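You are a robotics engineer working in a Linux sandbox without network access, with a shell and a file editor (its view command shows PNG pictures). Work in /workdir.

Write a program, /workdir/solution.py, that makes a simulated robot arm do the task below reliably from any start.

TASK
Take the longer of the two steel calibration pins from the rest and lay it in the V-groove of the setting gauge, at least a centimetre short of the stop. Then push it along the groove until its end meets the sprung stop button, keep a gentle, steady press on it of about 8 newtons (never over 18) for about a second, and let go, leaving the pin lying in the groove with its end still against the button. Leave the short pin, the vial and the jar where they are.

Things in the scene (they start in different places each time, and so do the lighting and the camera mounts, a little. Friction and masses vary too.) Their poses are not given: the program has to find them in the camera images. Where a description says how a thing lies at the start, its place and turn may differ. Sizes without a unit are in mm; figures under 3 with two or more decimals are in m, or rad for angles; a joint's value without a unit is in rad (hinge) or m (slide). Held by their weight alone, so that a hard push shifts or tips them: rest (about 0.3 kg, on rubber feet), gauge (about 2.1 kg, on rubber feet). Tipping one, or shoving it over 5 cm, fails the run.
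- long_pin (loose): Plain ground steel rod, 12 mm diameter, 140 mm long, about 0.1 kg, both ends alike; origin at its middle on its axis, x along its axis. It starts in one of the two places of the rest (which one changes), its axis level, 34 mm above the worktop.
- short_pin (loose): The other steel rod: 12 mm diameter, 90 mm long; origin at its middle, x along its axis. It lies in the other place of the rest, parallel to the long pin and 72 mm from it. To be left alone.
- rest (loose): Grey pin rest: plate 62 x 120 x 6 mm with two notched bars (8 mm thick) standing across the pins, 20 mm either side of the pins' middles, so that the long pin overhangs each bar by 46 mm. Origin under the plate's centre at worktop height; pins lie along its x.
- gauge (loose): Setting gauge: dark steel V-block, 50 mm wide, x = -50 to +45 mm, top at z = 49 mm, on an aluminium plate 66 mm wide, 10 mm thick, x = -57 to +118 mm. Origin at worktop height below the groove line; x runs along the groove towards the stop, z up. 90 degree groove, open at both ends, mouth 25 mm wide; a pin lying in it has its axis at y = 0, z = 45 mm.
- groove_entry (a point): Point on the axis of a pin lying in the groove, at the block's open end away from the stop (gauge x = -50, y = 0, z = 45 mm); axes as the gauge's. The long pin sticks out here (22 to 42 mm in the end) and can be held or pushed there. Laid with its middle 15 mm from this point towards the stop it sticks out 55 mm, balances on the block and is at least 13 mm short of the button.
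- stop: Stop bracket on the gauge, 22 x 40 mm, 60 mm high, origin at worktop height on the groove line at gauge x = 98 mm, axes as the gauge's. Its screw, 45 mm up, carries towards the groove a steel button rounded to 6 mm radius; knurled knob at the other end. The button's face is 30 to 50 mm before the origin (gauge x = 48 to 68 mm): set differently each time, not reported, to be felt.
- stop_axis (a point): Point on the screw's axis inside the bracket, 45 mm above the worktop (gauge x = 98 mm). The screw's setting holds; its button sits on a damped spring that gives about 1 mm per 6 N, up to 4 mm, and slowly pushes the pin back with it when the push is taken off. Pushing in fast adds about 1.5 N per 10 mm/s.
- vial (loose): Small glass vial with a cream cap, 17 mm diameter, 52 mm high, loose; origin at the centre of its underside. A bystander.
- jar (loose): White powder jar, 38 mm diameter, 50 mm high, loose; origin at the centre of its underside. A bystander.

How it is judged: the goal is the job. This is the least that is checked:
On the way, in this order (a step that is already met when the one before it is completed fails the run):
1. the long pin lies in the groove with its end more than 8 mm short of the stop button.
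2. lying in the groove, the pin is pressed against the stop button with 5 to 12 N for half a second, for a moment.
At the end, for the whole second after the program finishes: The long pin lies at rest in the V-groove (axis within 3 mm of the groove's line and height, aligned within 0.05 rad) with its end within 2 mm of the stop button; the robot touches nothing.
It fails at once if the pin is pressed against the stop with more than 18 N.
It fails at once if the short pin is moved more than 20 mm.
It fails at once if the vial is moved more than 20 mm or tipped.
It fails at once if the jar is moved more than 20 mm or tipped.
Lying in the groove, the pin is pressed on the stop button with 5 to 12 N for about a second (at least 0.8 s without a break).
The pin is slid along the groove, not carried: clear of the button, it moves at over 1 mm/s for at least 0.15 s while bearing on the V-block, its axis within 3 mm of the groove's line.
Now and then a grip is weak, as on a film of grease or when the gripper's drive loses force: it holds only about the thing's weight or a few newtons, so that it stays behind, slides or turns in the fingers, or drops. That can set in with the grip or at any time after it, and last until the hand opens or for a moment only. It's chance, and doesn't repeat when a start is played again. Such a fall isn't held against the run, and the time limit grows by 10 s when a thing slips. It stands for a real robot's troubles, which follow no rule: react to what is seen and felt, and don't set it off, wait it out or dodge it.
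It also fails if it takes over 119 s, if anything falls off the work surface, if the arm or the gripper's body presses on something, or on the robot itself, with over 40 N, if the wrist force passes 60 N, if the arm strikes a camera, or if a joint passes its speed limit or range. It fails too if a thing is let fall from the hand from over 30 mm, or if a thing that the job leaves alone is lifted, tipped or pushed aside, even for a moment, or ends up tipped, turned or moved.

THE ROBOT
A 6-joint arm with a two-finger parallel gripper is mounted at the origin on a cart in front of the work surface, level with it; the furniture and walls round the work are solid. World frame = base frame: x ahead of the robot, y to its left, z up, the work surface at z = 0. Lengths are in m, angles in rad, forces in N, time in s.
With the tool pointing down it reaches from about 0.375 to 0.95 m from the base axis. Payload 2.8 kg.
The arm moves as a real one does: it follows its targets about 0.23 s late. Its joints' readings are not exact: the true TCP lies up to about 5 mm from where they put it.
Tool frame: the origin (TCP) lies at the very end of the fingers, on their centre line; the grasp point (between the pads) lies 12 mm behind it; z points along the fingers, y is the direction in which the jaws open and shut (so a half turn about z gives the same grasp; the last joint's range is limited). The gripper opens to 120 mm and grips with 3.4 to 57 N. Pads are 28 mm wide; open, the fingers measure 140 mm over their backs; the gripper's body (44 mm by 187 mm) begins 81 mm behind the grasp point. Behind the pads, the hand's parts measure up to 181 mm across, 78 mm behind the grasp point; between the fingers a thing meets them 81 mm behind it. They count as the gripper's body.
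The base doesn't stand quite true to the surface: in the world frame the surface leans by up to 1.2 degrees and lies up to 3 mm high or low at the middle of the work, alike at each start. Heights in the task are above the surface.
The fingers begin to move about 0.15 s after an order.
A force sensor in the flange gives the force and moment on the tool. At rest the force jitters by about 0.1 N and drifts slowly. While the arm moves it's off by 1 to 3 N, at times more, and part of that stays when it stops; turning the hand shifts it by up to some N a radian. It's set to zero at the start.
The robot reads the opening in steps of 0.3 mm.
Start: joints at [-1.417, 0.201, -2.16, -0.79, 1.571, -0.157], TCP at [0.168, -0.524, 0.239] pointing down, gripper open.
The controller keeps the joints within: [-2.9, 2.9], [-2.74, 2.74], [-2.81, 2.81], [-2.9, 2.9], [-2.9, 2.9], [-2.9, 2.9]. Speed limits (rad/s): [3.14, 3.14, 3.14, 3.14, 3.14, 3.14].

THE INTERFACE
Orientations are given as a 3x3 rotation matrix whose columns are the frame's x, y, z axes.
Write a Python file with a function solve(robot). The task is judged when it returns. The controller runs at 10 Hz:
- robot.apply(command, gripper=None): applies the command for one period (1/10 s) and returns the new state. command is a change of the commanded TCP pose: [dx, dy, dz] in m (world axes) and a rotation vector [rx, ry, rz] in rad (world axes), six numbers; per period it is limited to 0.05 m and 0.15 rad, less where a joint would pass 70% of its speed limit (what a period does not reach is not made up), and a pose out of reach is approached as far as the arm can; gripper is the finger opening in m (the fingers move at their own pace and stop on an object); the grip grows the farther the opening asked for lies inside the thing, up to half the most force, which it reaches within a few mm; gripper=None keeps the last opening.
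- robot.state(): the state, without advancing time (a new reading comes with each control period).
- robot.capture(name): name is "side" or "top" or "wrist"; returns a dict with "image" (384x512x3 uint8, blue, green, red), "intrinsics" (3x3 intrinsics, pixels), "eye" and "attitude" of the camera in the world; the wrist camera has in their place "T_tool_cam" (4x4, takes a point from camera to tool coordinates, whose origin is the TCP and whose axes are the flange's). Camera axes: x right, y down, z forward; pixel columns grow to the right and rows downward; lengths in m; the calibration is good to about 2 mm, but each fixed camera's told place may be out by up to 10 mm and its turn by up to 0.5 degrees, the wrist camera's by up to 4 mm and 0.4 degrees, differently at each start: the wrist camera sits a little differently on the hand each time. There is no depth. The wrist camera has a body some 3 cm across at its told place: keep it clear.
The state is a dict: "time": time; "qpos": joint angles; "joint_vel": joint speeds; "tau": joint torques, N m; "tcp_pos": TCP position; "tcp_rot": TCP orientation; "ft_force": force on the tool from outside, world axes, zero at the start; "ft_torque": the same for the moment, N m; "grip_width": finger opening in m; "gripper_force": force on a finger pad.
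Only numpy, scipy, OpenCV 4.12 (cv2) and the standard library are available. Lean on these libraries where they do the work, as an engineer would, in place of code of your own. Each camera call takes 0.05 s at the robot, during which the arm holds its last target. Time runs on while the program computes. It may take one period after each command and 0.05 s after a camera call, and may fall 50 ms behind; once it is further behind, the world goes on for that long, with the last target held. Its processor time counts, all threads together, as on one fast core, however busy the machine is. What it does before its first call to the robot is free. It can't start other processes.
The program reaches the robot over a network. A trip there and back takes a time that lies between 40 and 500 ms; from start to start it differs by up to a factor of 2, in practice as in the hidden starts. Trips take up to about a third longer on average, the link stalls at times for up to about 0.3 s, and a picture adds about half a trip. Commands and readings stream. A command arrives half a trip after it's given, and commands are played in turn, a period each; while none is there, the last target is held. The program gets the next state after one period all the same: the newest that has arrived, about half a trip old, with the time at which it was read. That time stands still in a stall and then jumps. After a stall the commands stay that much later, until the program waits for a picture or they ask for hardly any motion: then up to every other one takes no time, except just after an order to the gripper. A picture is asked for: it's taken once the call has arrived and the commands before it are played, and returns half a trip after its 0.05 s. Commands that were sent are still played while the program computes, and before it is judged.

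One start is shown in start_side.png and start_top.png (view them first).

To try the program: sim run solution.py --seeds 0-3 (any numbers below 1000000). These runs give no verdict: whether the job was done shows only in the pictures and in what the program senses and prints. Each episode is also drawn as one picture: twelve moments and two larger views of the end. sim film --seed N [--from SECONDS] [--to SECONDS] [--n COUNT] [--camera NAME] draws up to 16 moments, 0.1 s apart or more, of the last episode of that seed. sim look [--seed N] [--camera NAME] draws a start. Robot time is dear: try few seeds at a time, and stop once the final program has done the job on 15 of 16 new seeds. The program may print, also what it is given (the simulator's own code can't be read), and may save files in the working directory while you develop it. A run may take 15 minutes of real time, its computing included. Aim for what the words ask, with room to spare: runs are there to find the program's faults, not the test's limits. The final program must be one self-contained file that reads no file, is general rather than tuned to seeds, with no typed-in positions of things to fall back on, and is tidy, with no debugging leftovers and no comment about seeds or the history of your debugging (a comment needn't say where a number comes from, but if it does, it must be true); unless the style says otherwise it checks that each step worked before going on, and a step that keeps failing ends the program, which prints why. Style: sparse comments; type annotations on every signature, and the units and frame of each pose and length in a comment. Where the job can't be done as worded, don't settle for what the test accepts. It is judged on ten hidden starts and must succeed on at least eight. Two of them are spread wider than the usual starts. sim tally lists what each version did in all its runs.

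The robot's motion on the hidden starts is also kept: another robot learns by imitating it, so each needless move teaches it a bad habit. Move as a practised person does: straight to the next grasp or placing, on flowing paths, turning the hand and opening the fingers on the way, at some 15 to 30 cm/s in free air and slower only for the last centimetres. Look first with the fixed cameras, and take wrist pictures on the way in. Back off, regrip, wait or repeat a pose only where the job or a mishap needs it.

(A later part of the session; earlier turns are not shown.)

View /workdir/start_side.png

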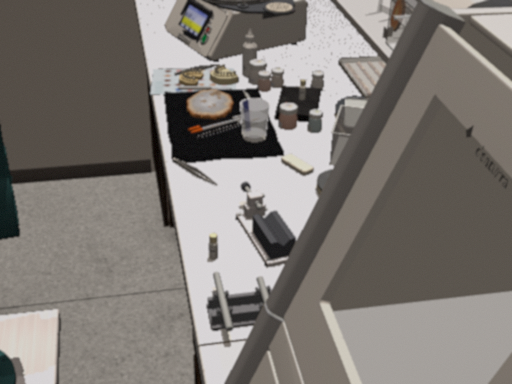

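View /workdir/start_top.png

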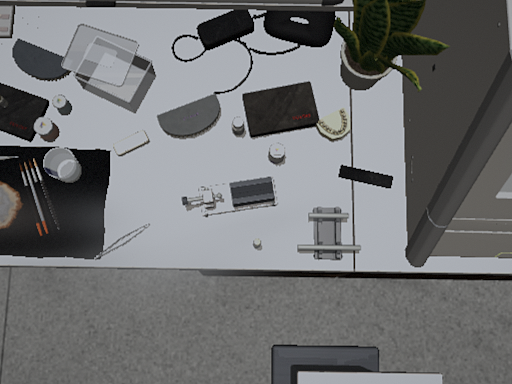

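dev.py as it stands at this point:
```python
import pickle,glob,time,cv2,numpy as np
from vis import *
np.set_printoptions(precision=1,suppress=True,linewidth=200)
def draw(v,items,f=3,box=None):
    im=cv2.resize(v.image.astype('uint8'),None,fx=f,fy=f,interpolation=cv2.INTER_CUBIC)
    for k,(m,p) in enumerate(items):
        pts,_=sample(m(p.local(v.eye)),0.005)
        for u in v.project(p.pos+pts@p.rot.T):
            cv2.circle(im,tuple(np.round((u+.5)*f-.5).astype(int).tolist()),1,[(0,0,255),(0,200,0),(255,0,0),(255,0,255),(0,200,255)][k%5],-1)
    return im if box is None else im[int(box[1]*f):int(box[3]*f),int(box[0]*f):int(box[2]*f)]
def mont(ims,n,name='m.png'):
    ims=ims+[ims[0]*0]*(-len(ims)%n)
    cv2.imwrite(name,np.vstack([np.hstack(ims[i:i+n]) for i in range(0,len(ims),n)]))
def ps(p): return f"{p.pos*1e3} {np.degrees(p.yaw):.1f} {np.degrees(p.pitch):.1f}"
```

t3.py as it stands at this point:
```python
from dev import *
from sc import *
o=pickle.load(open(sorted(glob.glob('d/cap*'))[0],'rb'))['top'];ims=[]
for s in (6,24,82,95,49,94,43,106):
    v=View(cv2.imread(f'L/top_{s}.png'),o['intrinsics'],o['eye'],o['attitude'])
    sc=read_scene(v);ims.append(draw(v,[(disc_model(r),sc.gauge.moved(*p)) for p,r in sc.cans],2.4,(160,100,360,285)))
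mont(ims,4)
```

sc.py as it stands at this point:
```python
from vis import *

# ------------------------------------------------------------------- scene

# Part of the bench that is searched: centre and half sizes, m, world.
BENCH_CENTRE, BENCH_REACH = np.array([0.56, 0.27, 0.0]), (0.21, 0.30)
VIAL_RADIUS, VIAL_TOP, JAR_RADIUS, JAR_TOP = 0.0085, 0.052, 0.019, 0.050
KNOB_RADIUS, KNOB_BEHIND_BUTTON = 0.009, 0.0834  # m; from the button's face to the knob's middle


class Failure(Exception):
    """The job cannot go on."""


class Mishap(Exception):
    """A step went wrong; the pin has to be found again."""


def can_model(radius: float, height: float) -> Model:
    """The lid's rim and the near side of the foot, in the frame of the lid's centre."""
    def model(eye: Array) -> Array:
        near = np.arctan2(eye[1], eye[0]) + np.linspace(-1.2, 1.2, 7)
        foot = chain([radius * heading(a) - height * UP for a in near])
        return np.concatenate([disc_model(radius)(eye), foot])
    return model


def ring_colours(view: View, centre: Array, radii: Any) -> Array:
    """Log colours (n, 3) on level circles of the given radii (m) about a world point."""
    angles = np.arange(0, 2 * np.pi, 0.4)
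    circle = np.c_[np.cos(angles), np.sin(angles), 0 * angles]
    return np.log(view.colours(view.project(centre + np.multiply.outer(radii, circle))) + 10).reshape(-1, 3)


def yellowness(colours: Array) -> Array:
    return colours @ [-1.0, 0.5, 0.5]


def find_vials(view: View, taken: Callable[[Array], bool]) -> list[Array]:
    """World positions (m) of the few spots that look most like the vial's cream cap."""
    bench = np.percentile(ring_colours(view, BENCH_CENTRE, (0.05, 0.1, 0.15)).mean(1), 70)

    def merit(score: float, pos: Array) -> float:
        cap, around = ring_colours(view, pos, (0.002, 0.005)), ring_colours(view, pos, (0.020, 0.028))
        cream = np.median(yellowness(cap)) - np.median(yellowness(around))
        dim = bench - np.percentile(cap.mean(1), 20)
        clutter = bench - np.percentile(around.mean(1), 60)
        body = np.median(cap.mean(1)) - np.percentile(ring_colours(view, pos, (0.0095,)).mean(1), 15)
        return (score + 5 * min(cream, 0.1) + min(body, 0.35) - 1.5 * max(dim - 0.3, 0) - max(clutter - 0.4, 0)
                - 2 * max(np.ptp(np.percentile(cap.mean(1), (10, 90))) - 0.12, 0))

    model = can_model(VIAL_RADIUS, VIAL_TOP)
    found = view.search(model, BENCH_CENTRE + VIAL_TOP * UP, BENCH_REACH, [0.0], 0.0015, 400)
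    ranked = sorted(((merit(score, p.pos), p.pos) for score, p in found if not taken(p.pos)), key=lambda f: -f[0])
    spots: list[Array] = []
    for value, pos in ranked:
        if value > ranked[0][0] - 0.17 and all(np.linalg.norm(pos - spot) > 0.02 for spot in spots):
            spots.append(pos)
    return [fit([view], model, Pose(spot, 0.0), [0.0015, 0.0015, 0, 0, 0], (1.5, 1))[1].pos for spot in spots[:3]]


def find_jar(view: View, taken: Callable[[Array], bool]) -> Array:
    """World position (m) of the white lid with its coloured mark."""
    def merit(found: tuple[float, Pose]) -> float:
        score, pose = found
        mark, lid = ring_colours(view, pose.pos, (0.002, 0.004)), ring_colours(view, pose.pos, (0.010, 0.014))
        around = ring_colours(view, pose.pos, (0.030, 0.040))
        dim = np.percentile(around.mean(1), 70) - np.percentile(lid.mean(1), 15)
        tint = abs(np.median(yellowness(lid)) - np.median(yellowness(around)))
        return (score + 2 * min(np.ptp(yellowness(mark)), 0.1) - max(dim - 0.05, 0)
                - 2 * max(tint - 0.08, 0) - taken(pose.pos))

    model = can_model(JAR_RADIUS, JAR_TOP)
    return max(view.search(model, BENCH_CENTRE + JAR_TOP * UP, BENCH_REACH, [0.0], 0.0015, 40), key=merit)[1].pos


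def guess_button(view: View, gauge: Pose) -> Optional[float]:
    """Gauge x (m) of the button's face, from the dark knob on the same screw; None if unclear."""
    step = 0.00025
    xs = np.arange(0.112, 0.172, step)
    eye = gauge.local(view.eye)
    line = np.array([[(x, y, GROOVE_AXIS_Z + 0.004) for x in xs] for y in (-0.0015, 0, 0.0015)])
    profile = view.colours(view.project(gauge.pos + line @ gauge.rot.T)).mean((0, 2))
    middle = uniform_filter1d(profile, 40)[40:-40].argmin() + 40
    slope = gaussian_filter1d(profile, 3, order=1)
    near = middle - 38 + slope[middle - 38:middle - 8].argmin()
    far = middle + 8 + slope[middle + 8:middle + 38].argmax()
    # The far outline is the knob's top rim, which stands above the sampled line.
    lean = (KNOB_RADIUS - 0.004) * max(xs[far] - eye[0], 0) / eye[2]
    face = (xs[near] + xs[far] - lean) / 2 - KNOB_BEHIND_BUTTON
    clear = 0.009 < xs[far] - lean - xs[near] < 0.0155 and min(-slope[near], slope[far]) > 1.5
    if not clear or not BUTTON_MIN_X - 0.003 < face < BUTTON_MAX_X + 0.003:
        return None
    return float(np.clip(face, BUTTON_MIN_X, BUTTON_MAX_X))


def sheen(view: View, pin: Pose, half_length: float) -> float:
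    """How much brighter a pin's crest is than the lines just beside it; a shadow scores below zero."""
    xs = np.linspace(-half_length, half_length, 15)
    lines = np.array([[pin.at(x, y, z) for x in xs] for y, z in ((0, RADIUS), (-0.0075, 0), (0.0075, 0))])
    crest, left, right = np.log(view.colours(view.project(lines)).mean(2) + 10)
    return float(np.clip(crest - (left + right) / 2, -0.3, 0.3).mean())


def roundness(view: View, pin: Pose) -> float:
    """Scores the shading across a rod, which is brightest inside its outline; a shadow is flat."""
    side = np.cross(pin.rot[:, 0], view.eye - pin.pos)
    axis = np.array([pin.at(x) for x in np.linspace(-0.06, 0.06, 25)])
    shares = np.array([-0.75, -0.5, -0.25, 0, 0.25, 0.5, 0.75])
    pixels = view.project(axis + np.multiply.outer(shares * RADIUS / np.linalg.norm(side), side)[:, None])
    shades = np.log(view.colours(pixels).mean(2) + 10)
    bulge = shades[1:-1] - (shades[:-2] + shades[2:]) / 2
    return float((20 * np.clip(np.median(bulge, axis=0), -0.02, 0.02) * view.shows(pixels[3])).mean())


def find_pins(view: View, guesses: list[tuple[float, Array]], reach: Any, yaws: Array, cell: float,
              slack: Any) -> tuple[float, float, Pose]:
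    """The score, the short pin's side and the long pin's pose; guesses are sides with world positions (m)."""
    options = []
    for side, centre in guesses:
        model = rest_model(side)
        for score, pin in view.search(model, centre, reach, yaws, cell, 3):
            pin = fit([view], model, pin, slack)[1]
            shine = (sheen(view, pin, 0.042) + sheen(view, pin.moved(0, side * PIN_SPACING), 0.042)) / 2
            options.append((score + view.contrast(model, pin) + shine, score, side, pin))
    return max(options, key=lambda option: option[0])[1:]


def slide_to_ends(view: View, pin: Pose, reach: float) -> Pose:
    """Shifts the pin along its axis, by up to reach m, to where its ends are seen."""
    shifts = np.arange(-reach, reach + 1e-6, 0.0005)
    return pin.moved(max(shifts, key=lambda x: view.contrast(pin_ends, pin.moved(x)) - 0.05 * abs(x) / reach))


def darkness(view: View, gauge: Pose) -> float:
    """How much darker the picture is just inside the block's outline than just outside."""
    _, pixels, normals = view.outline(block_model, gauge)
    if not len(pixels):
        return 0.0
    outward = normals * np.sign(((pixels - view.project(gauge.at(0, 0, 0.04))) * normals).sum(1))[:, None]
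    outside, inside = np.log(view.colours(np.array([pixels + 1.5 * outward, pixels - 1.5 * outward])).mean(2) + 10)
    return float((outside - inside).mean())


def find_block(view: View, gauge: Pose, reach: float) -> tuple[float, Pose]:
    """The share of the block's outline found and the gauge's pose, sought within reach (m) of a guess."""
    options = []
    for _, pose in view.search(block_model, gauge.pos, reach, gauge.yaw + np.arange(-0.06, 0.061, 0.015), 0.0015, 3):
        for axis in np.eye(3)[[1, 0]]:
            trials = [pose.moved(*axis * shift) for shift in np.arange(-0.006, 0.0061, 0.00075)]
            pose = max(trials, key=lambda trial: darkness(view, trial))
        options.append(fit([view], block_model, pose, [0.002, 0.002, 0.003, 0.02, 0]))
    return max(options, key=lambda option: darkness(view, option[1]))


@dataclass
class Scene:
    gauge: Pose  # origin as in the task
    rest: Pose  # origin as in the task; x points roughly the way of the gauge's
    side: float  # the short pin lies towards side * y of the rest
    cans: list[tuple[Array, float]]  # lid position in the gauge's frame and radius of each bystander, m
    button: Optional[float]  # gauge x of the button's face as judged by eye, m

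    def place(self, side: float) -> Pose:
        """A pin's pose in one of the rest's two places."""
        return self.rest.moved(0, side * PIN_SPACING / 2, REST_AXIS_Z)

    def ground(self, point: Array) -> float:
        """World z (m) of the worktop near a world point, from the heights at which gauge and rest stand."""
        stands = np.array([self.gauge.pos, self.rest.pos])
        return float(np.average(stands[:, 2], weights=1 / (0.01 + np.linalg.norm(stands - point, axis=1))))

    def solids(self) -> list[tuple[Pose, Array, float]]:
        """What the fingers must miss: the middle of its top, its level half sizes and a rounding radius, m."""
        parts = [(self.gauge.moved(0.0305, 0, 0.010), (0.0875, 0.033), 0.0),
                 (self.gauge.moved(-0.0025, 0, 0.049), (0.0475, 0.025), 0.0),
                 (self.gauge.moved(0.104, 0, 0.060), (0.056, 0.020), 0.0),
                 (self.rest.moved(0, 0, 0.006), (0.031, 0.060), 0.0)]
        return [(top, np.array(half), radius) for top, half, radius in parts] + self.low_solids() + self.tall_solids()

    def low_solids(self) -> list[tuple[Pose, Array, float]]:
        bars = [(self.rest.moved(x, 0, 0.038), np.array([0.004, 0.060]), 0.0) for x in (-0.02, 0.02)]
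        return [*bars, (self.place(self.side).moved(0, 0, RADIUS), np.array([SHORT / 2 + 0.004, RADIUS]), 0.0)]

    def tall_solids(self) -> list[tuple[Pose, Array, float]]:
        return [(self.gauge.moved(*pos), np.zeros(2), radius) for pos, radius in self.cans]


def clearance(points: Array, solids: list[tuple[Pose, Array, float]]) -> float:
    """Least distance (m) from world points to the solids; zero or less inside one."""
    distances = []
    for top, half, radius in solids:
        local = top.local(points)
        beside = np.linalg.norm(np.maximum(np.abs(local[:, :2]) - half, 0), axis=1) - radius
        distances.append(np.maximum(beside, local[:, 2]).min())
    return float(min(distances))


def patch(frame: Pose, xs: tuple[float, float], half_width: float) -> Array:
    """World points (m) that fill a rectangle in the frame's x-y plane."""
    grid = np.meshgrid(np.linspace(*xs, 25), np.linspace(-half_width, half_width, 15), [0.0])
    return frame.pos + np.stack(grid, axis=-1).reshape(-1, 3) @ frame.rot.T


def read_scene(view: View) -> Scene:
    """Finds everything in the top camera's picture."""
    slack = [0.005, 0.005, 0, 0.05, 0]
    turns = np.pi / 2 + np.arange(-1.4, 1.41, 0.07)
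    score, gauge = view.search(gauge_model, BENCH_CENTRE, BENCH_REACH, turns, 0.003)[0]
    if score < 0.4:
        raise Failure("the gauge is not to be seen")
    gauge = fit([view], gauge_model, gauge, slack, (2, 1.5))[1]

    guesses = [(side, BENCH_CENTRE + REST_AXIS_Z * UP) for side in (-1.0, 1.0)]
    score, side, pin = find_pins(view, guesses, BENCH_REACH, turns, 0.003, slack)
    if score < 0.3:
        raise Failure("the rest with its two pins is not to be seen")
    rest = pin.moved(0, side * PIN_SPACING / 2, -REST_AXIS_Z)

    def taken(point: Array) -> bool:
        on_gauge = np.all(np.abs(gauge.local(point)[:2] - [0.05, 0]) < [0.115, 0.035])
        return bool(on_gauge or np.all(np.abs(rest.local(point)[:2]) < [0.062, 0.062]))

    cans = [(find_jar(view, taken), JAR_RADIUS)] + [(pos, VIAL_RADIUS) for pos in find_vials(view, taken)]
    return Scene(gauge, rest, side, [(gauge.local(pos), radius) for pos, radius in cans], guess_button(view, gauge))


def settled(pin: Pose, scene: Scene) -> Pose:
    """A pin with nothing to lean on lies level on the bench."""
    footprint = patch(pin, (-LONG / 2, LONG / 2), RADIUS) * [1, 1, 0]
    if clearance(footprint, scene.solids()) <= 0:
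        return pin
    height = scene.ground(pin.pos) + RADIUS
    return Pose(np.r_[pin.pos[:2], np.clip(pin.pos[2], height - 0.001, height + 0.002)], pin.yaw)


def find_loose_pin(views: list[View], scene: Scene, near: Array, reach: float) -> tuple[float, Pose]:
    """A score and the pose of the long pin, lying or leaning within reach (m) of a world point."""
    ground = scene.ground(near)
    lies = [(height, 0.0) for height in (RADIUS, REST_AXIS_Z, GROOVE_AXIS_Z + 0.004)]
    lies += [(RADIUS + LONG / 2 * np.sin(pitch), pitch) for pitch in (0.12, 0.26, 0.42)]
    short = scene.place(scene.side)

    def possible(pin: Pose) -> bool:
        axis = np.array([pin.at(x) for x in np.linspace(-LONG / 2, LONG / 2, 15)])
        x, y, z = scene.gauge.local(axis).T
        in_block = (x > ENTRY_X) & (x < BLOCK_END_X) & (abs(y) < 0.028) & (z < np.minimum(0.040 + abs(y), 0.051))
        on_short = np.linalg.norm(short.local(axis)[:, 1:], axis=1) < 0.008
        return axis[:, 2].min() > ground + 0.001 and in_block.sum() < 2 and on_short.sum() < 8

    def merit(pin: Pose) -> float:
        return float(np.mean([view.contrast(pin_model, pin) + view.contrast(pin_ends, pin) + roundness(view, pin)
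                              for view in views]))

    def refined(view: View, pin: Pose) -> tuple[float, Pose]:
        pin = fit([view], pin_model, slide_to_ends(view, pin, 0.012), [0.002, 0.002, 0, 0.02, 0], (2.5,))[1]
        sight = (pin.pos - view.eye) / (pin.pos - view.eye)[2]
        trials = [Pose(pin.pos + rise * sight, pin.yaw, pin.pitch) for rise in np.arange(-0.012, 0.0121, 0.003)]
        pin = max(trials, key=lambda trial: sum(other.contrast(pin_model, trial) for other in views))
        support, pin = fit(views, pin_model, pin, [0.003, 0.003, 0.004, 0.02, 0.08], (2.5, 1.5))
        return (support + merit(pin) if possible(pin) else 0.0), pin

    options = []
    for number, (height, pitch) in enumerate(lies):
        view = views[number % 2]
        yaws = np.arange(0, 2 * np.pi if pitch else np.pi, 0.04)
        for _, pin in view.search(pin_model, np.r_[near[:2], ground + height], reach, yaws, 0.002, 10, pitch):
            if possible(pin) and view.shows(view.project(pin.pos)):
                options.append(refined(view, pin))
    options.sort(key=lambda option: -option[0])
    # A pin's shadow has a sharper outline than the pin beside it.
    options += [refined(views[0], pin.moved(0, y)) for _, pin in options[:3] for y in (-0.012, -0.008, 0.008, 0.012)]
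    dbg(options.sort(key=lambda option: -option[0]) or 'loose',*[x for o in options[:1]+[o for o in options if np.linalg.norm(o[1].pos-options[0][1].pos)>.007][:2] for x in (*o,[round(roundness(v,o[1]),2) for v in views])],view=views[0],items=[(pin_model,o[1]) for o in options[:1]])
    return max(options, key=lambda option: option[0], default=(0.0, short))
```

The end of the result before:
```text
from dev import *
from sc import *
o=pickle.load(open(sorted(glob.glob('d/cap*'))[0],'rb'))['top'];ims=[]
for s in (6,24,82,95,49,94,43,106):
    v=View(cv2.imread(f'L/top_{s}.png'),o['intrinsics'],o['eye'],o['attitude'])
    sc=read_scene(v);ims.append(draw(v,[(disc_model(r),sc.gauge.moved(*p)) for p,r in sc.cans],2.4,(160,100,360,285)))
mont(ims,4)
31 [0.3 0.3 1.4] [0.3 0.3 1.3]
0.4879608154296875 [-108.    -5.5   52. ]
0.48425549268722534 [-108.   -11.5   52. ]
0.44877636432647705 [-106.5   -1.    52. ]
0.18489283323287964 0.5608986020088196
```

```bash
cd /workdir && cat > t7.py <<'E'
from dev import *
import sc,sys
from sc import *
o=pickle.load(open(sorted(glob.glob('d/cap*'))[0],'rb'))['top']
V=[(str(s),View(cv2.imread(f'L/top_{s}.png'),o['intrinsics'],o['eye'],o['attitude'])) for s in range(140)]
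for f in sorted(glob.glob('d/run_*')):
    c=pickle.load(open(f,'rb'))[3][0][1];V.append((f[6:13],View(c['image'],c['intrinsics'],c['eye'],c['attitude'])))
from multiprocessing import Pool
def go(i): return read_scene(V[i][1])
with Pool(8) as p: S=p.map(go,range(len(V)))
pickle.dump((V,S),open('d/scenes.pk','wb'))
E
time python t7.py
cat > t8.py <<'E'
from dev import *
import sc,sys
from sc import *
V,S=pickle.load(open('d/scenes.pk','rb'))
R=[]
for (n,view),s in zip(V,S):
    bench = np.percentile(ring_colours(view, BENCH_CENTRE, (0.05, 0.1, 0.15)).mean(1), 70)
    def feats(score,pos):
        cap, around = ring_colours(view, pos, (0.002, 0.005)), ring_colours(view, pos, (0.020, 0.028))
        cream = np.median(yellowness(cap)) - np.median(yellowness(around))
        dim = bench - np.percentile(cap.mean(1), 20)
        clutter = bench - np.percentile(around.mean(1), 60)
        body = np.median(cap.mean(1)) - np.percentile(ring_colours(view, pos, (0.0095,)).mean(1), 15)
        fl=np.ptp(np.percentile(cap.mean(1), (10, 90)))
        return (score + 5 * min(cream, 0.1) + min(body, 0.35) - 1.5 * max(dim - 0.3, 0) - max(clutter - 0.4, 0)
                - 2 * max(fl - 0.12, 0)),score,cream,dim,clutter,body,fl
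    def taken(point):
        on_gauge = np.all(np.abs(s.gauge.local(point)[:2] - [0.05, 0]) < [0.115, 0.035])
        return bool(on_gauge or np.all(np.abs(s.rest.local(point)[:2]) < [0.062, 0.062]) or np.linalg.norm(s.gauge.at(*s.cans[0][0])-point)<.026)
    m=can_model(VIAL_RADIUS,VIAL_TOP)
    c=[(feats(a,p.pos),p.pos) for a,p in view.search(m,s.gauge.at(-.105,0,.052),.05,[0.],.0015,40) if not taken(p.pos)]
    if not c: continue
    f,p=max(c,key=lambda x:x[0][0])
    known=min(np.linalg.norm(s.gauge.at(*q)-p) for q,r in s.cans[1:])<.008
    R.append((f,n,known,view,p))
R.sort(key=lambda r:-r[0][0])
np.set_printoptions(precision=2)
ims=[]
for f,n,k,v,p in R[:112]:
    u=v.project(p).astype(int);im=draw(v,[(disc_model(.0085),Pose(p,0))],5,(u[0]-14,u[1]-12,u[0]+14,u[1]+16)).copy()
    cv2.putText(im,f'{n} {f[0]:.2f}',(2,12),0,.45,(0,160,0) if k else (0,0,255),1);ims.append(im)
    if not k and f[0]>.35 or k and f[0]<.8: print(n,k,np.array(f))
mont(ims,14)
E
python t8.py
```

View /workdir/m.png

```text
48 False [ 0.8   0.2   0.1   0.46 -0.    0.36  0.03]
24 False [0.77 0.18 0.05 0.22 0.   0.65 0.09]
6728814 False [0.69 0.37 0.   0.04 0.   0.81 0.14]
7207695 False [0.69 0.37 0.   0.04 0.   0.81 0.14]
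79 True [ 0.67  0.33  0.11  0.2  -0.01  0.02  0.21]
30 False [0.64 0.26 0.   0.   0.01 0.36 0.03]
6459286 False [ 0.6   0.25 -0.   -0.01 -0.01  0.65  0.04]
25 False [0.6  0.34 0.   0.15 0.22 0.24 0.03]
6755915 False [0.59 0.31 0.   0.15 0.26 0.27 0.02]
7157267 False [0.59 0.31 0.   0.15 0.26 0.27 0.02]
50 False [ 0.58  0.23  0.   -0.    0.    0.68  0.01]
135 False [0.57 0.2  0.   0.   0.   0.4  0.02]
110 False [0.53 0.18 0.   0.01 0.01 0.47 0.03]
123 False [ 0.53  0.2  -0.   -0.05  0.32  0.34  0.02]
39 False [ 0.51  0.35  0.1   0.31  0.   -0.15  0.21]
28 False [0.5  0.14 0.   0.02 0.   0.44 0.09]
106 False [0.49 0.13 0.   0.08 0.   0.49 0.03]
83 False [0.49 0.13 0.07 0.25 0.   0.14 0.18]
31 False [ 0.49  0.12  0.11  0.54 -0.    0.38  0.18]
132 False [ 0.48  0.23  0.02  0.1  -0.    0.15  0.02]
6542244 False [ 0.48  0.22 -0.   -0.   -0.    0.28  0.03]
6542563 False [0.47 0.12 0.   0.   0.   0.35 0.02]
126 False [0.47 0.09 0.01 0.01 0.   0.45 0.03]
68 False [0.46 0.09 0.   0.01 0.01 0.45 0.02]
124 False [ 0.44  0.11 -0.    0.02  0.02  0.49  0.01]
20 False [0.44 0.12 0.   0.   0.   0.31 0.01]
60 False [ 0.43  0.1  -0.    0.    0.    0.36  0.05]
0 False [ 0.41  0.08  0.    0.03 -0.    0.45  0.13]
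125 False [ 0.41  0.18 -0.    0.    0.    0.23  0.01]
33 False [0.4  0.28 0.   0.   0.07 0.11 0.01]
72 False [ 0.4   0.13  0.   -0.   -0.    0.27  0.01]
19 False [ 0.4   0.16 -0.01  0.   -0.    0.28  0.08]
70 False [ 0.4   0.16  0.   -0.   -0.    0.24  0.01]
94 False [ 0.39  0.38  0.03  0.37 -0.   -0.02  0.03]
103 False [0.38 0.05 0.   0.09 0.   0.38 0.13]
115 False [ 0.38  0.17  0.   -0.   -0.    0.2   0.02]
76 False [ 0.37  0.12 -0.   -0.   -0.    0.26  0.01]
44 False [ 0.36  0.26  0.02  0.09  0.   -0.    0.01]
111 False [ 0.36  0.22 -0.   -0.   -0.01  0.15  0.01]
131 False [ 0.36  0.1  -0.    0.    0.    0.27  0.01]
40 False [ 0.36  0.01 -0.    0.    0.    0.41  0.02]
1 False [0.36 0.06 0.01 0.01 0.   0.25 0.01]

real	0m37.195s
user	2m13.491s
sys	0m4.875s
```

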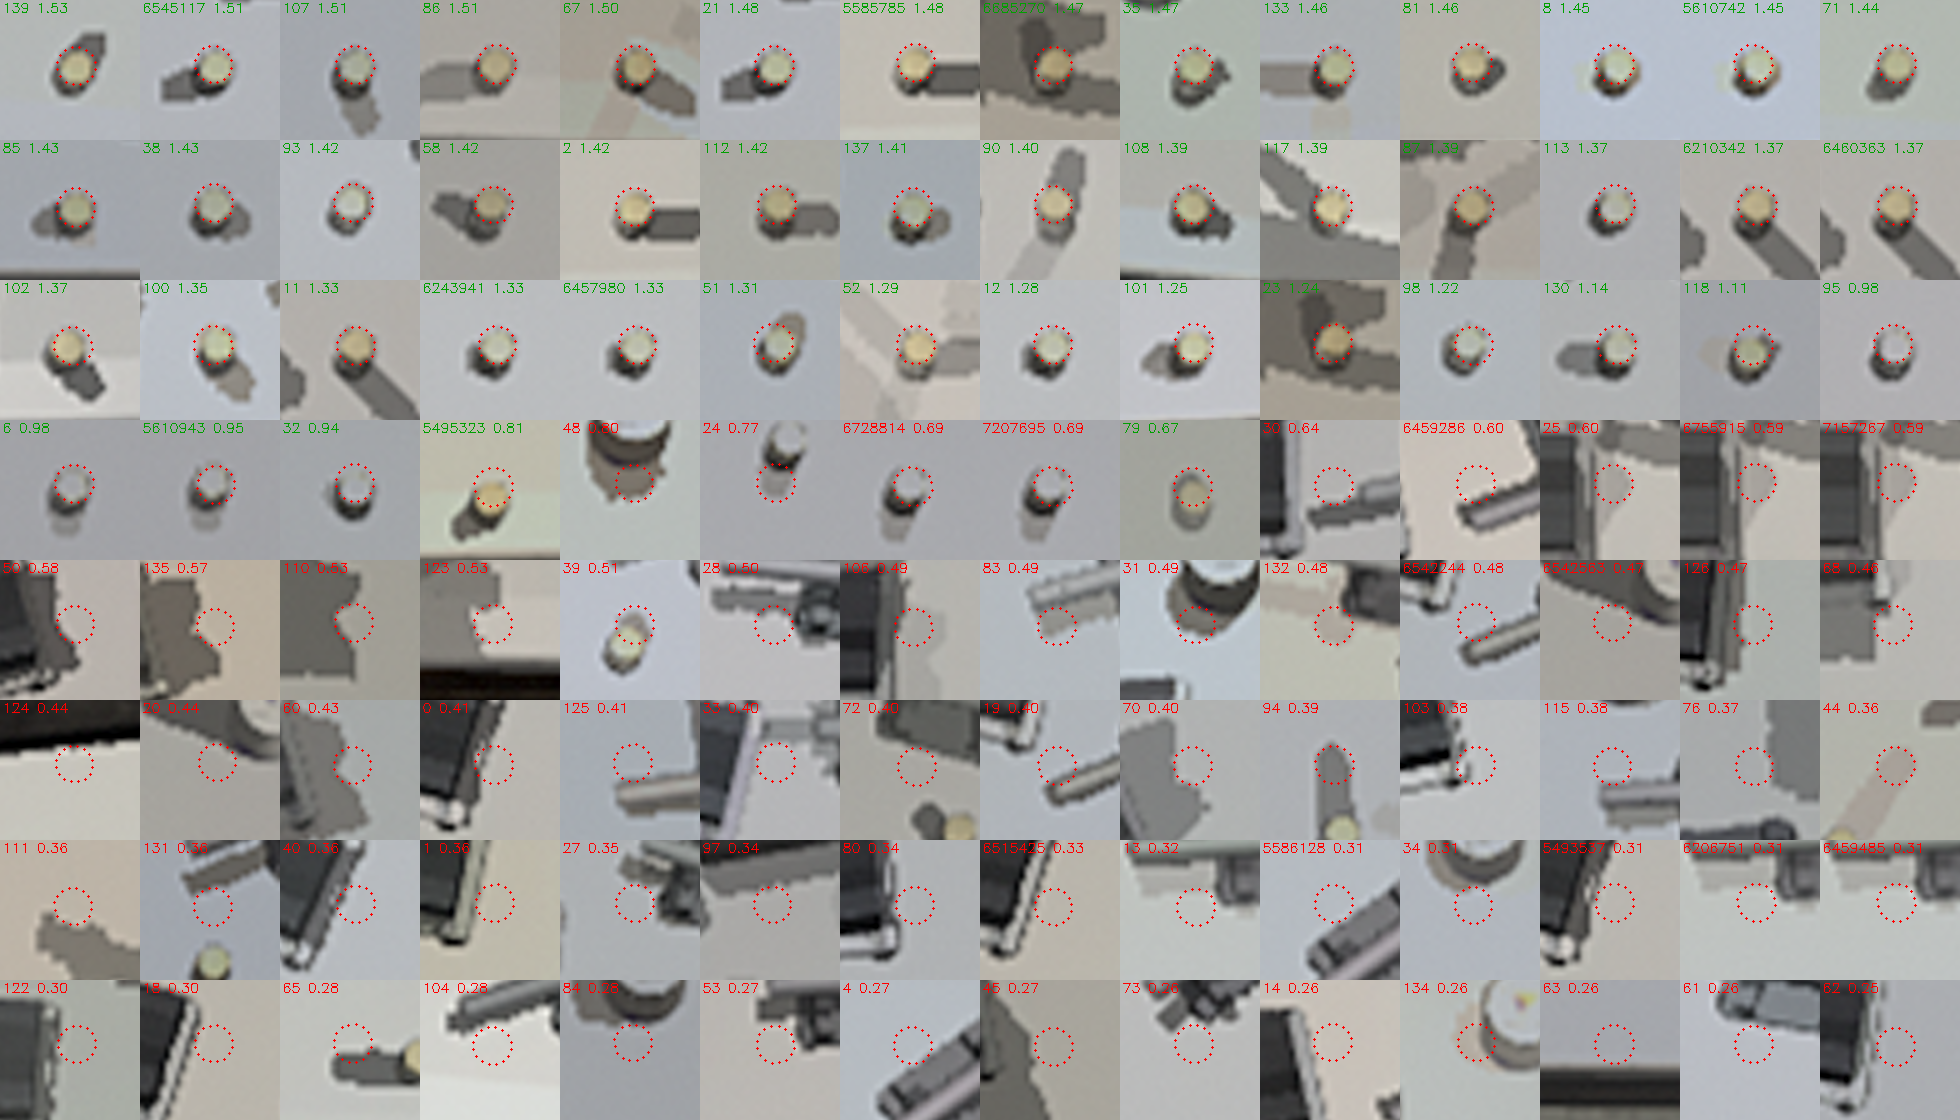

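```bash
cd /workdir && python - <<'E'
s=open('sc.py').read()
old=s[s.index("        body = np.median(cap.mean(1))"):s.index("    model = can_model(VIAL_RADIUS, VIAL_TOP)")]
new='''        # The glass shows as a dark crescent on the camera's side, even where glare bleaches the cap.
        near = np.arctan2(*(view.eye - pos)[1::-1]) + np.linspace(-0.9, 0.9, 7)
        glass = view.project(np.array([[pos + 0.0075 * heading(a) - drop * UP for a in near] for drop in (0.02, 0.04)]))
        body = np.median(cap.mean(1)) - np.median(np.log(view.colours(glass) + 10).mean(2).min(0))
        return (score + 5 * min(cream, 0.1) + 0.8 * np.clip(body, 0, 0.8) - 1.5 * max(dim - 0.3, 0)
                - max(clutter - 0.4, 0) - 2 * max(np.ptp(np.percentile(cap.mean(1), (10, 90))) - 0.12, 0))

'''
s=s.replace(old,new)
s=s.replace('''    cans = [(find_jar(view, taken), JAR_RADIUS)] + [(pos, VIAL_RADIUS) for pos in find_vials(view, taken)]
''','''    jar = find_jar(view, taken)
    vials = find_vials(view, lambda point: taken(point) or np.linalg.norm(point - jar) < JAR_RADIUS)
    cans = [(jar, JAR_RADIUS)] + [(pos, VIAL_RADIUS) for pos in vials]
''')
open('sc.py','w').write(s)
E
python t7.py; cat > t9.py <<'E'
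from dev import *
from sc import *
V,S=pickle.load(open('d/scenes.pk','rb'))
ims=[];ex=[]
for (n,v),s in zip(V,S):
    for k,(q,r) in enumerate(s.cans[1:]):
        p=s.gauge.at(*q);u=v.project(p).astype(int);im=draw(v,[(disc_model(.0085),Pose(p,0))],4,(u[0]-12,u[1]-10,u[0]+12,u[1]+12)).copy()
        cv2.putText(im,f'{n}',(2,12),0,.45,(0,160,0) if k==0 else (0,0,255),1);(ex if k else ims).append(im)
mont(ims+ex,20)
E
python t9.py
```

View /workdir/m.png

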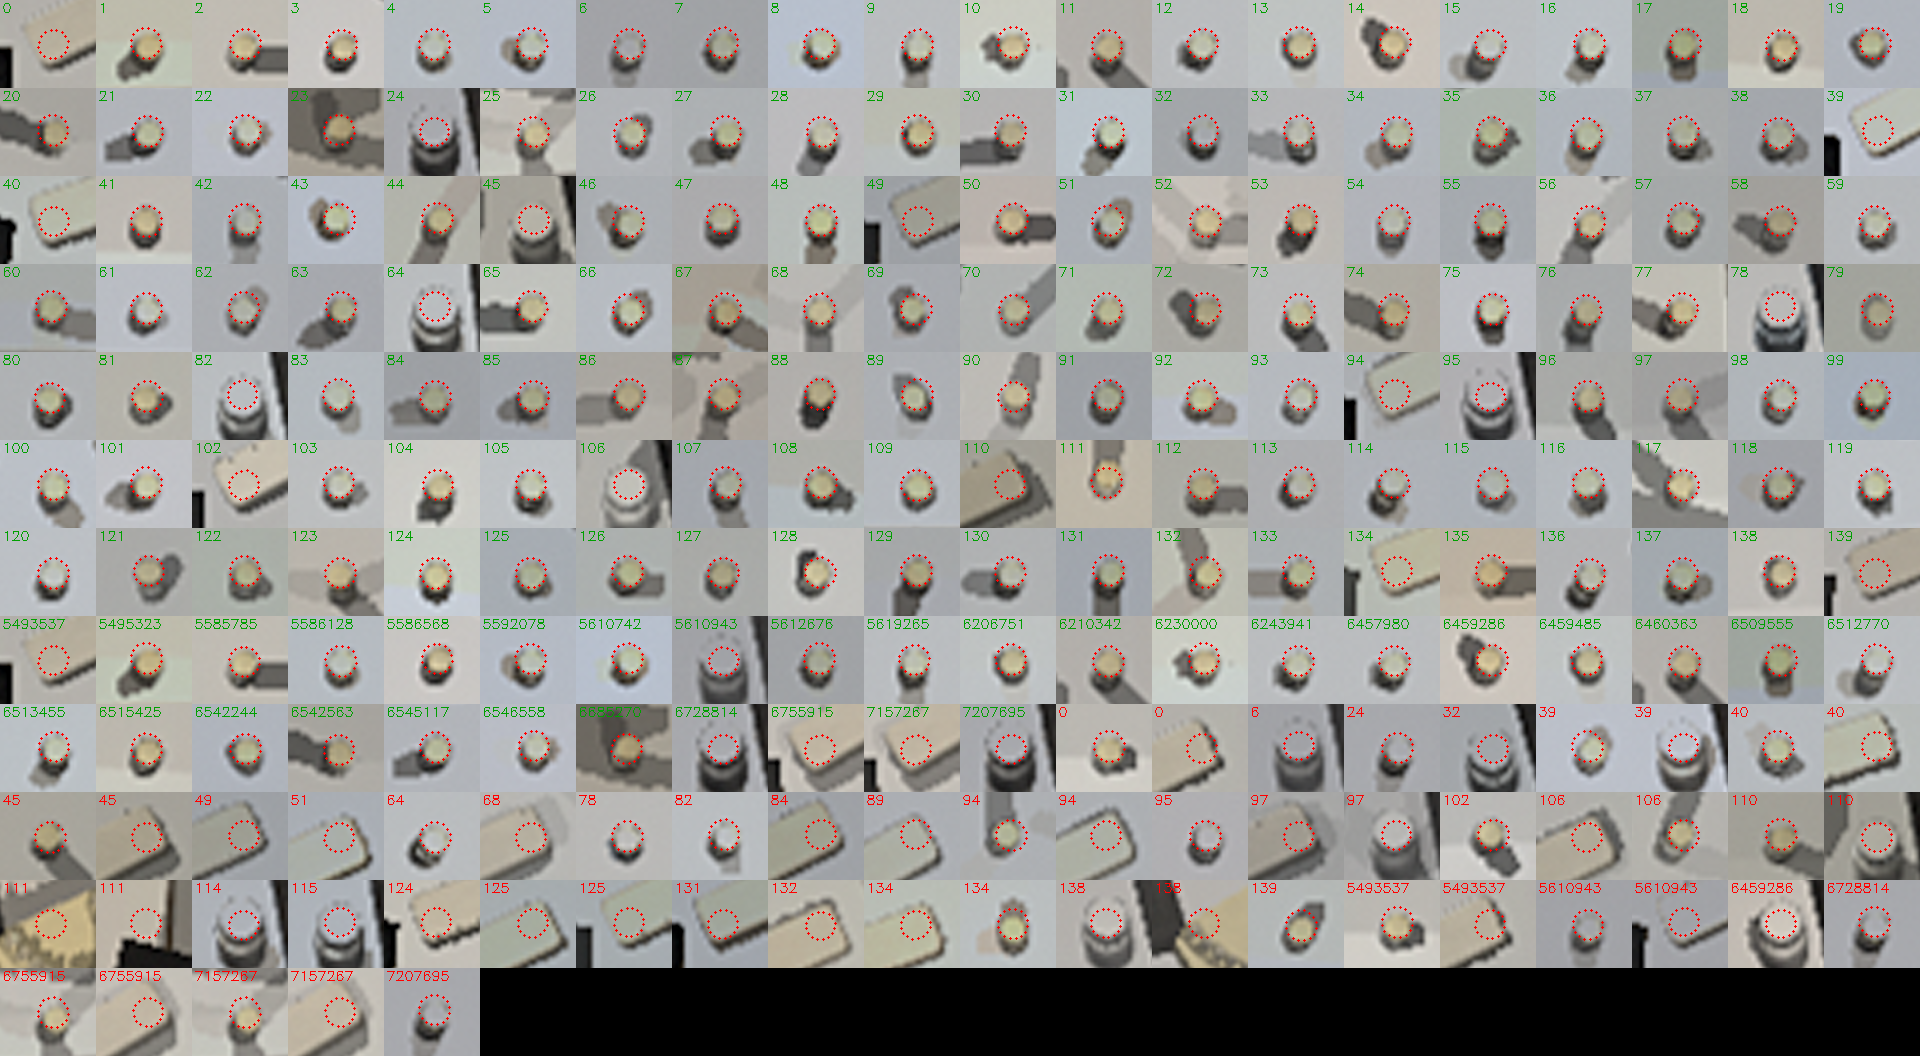

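```bash
cd /workdir && python - <<'E'
s=open('sc.py').read()
s=s.replace("if value > ranked[0][0] - 0.17 and all(","if value > min(ranked[0][0] - 0.15, 0.8) and all(")
s=s.replace("            spots.append(pos)\n","            spots.append(pos)\n            dbg('v',value)\n")
s=s.replace("for spot in spots[:3]]","for spot in spots[:6]]")
open('sc.py','w').write(s)
s=open('t7.py').read()
s=s.replace("def go(i): return read_scene(V[i][1])","def go(i):\n    M=[];sc.dbg=lambda *a,**k:M.append(a[1]);s=read_scene(V[i][1]);s.M=M;return s")
open('t7.py','w').write(s)
E
python t7.py; cat > t9.py <<'E'
from dev import *
from sc import *
V,S=pickle.load(open('d/scenes.pk','rb'))
R=[]
for (n,v),s in zip(V,S):
    for k,(q,r) in enumerate(s.cans[1:]):
        p=s.gauge.at(*q)
        if np.linalg.norm(q[:2]-[-.1,0])>.13 and np.linalg.norm(p-s.rest.pos)>.13: continue
        u=v.project(p).astype(int);im=draw(v,[(disc_model(.0085),Pose(p,0))],4,(u[0]-12,u[1]-10,u[0]+12,u[1]+12)).copy()
        cv2.putText(im,f'{n[:4]} {s.M[k]:.2f}',(2,12),0,.45,(0,160,0) if k==0 else (0,0,255),1);R.append((s.M[k],im))
R.sort(key=lambda r:-r[0]);mont([r[1] for r in R],20);print(max(len(s.M) for s in S))
E
python t9.py
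```

View /workdir/m.png

```text
13
```

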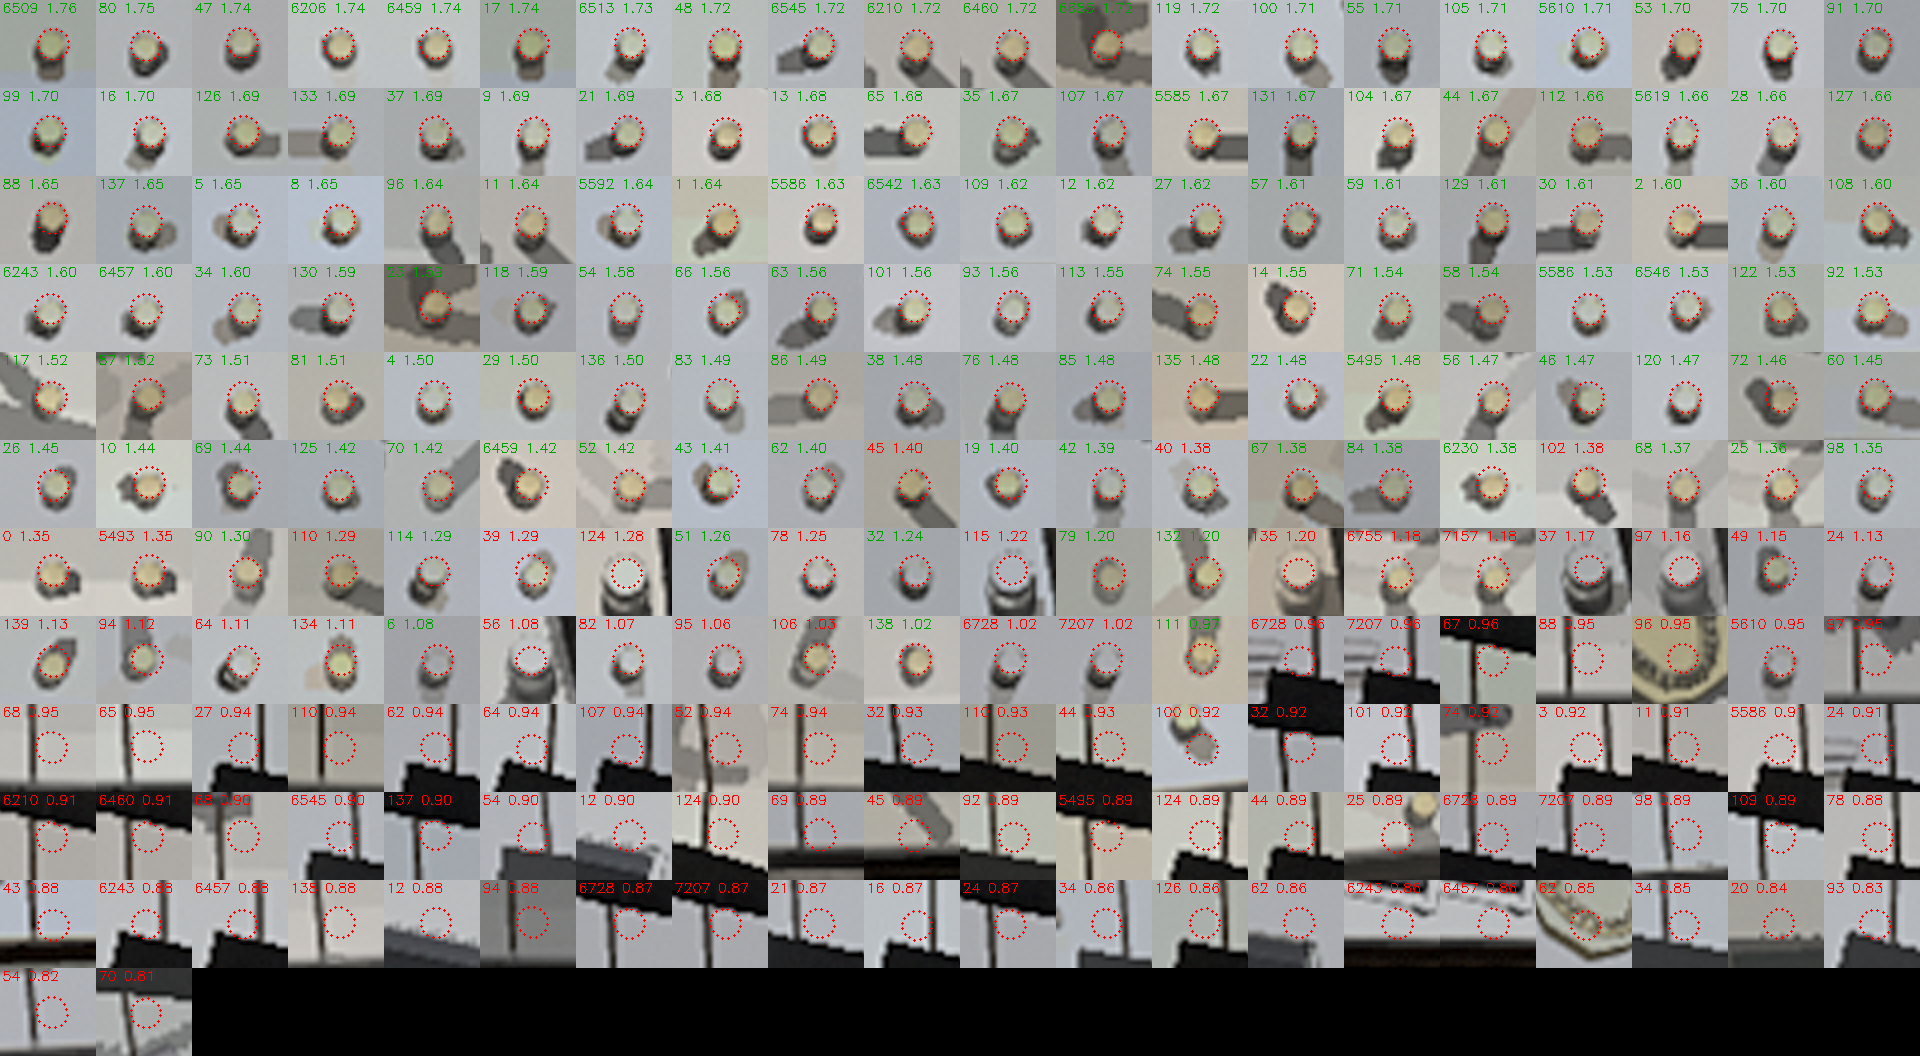

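```bash
cd /workdir && python - <<'E'
s=open('sc.py').read()
s=s.replace("if value > min(ranked[0][0] - 0.15, 0.8) and all(","if value > max(ranked[0][0] - 0.25, 0.88) and all(")
s=s.replace("for spot in spots[:6]]","for spot in spots[:3]]")
s=s.replace("def find_vials(view: View, taken: Callable[[Array], bool])","def find_vials(view: View, wanted: Callable[[Array], bool])")
s=s.replace("for score, p in found if not taken(p.pos))","for score, p in found if wanted(p.pos))")
s=s.replace('''    vials = find_vials(view, lambda point: taken(point) or np.linalg.norm(point - jar) < JAR_RADIUS)
    cans = [(jar, JAR_RADIUS)] + [(pos, VIAL_RADIUS) for pos in vials]
''','''
    def near_work(point: Array) -> bool:
        distance = np.linalg.norm([rest.pos - point, gauge.at(2 * ENTRY_X) - point], axis=1).min()
        return distance < 0.15 and not taken(point) and np.linalg.norm(point - jar) > JAR_RADIUS

    cans = [(jar, JAR_RADIUS)] + [(pos, VIAL_RADIUS) for pos in find_vials(view, near_work)]
''')
open('sc.py','w').write(s)
E
python t7.py; sed -i 's/^        if np.linalg.norm(q\[:2\].*$//' t9.py; python t9.py; python - <<'E'
import pickle
from sc import *
V,S=pickle.load(open('d/scenes.pk','rb'))
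print([n for (n,v),s in zip(V,S) if len(s.cans)<2])
E
```

View /workdir/m.png

```text
3
['33', '41', '61', '77', '89', '103', '116', '123', '6542563']
```

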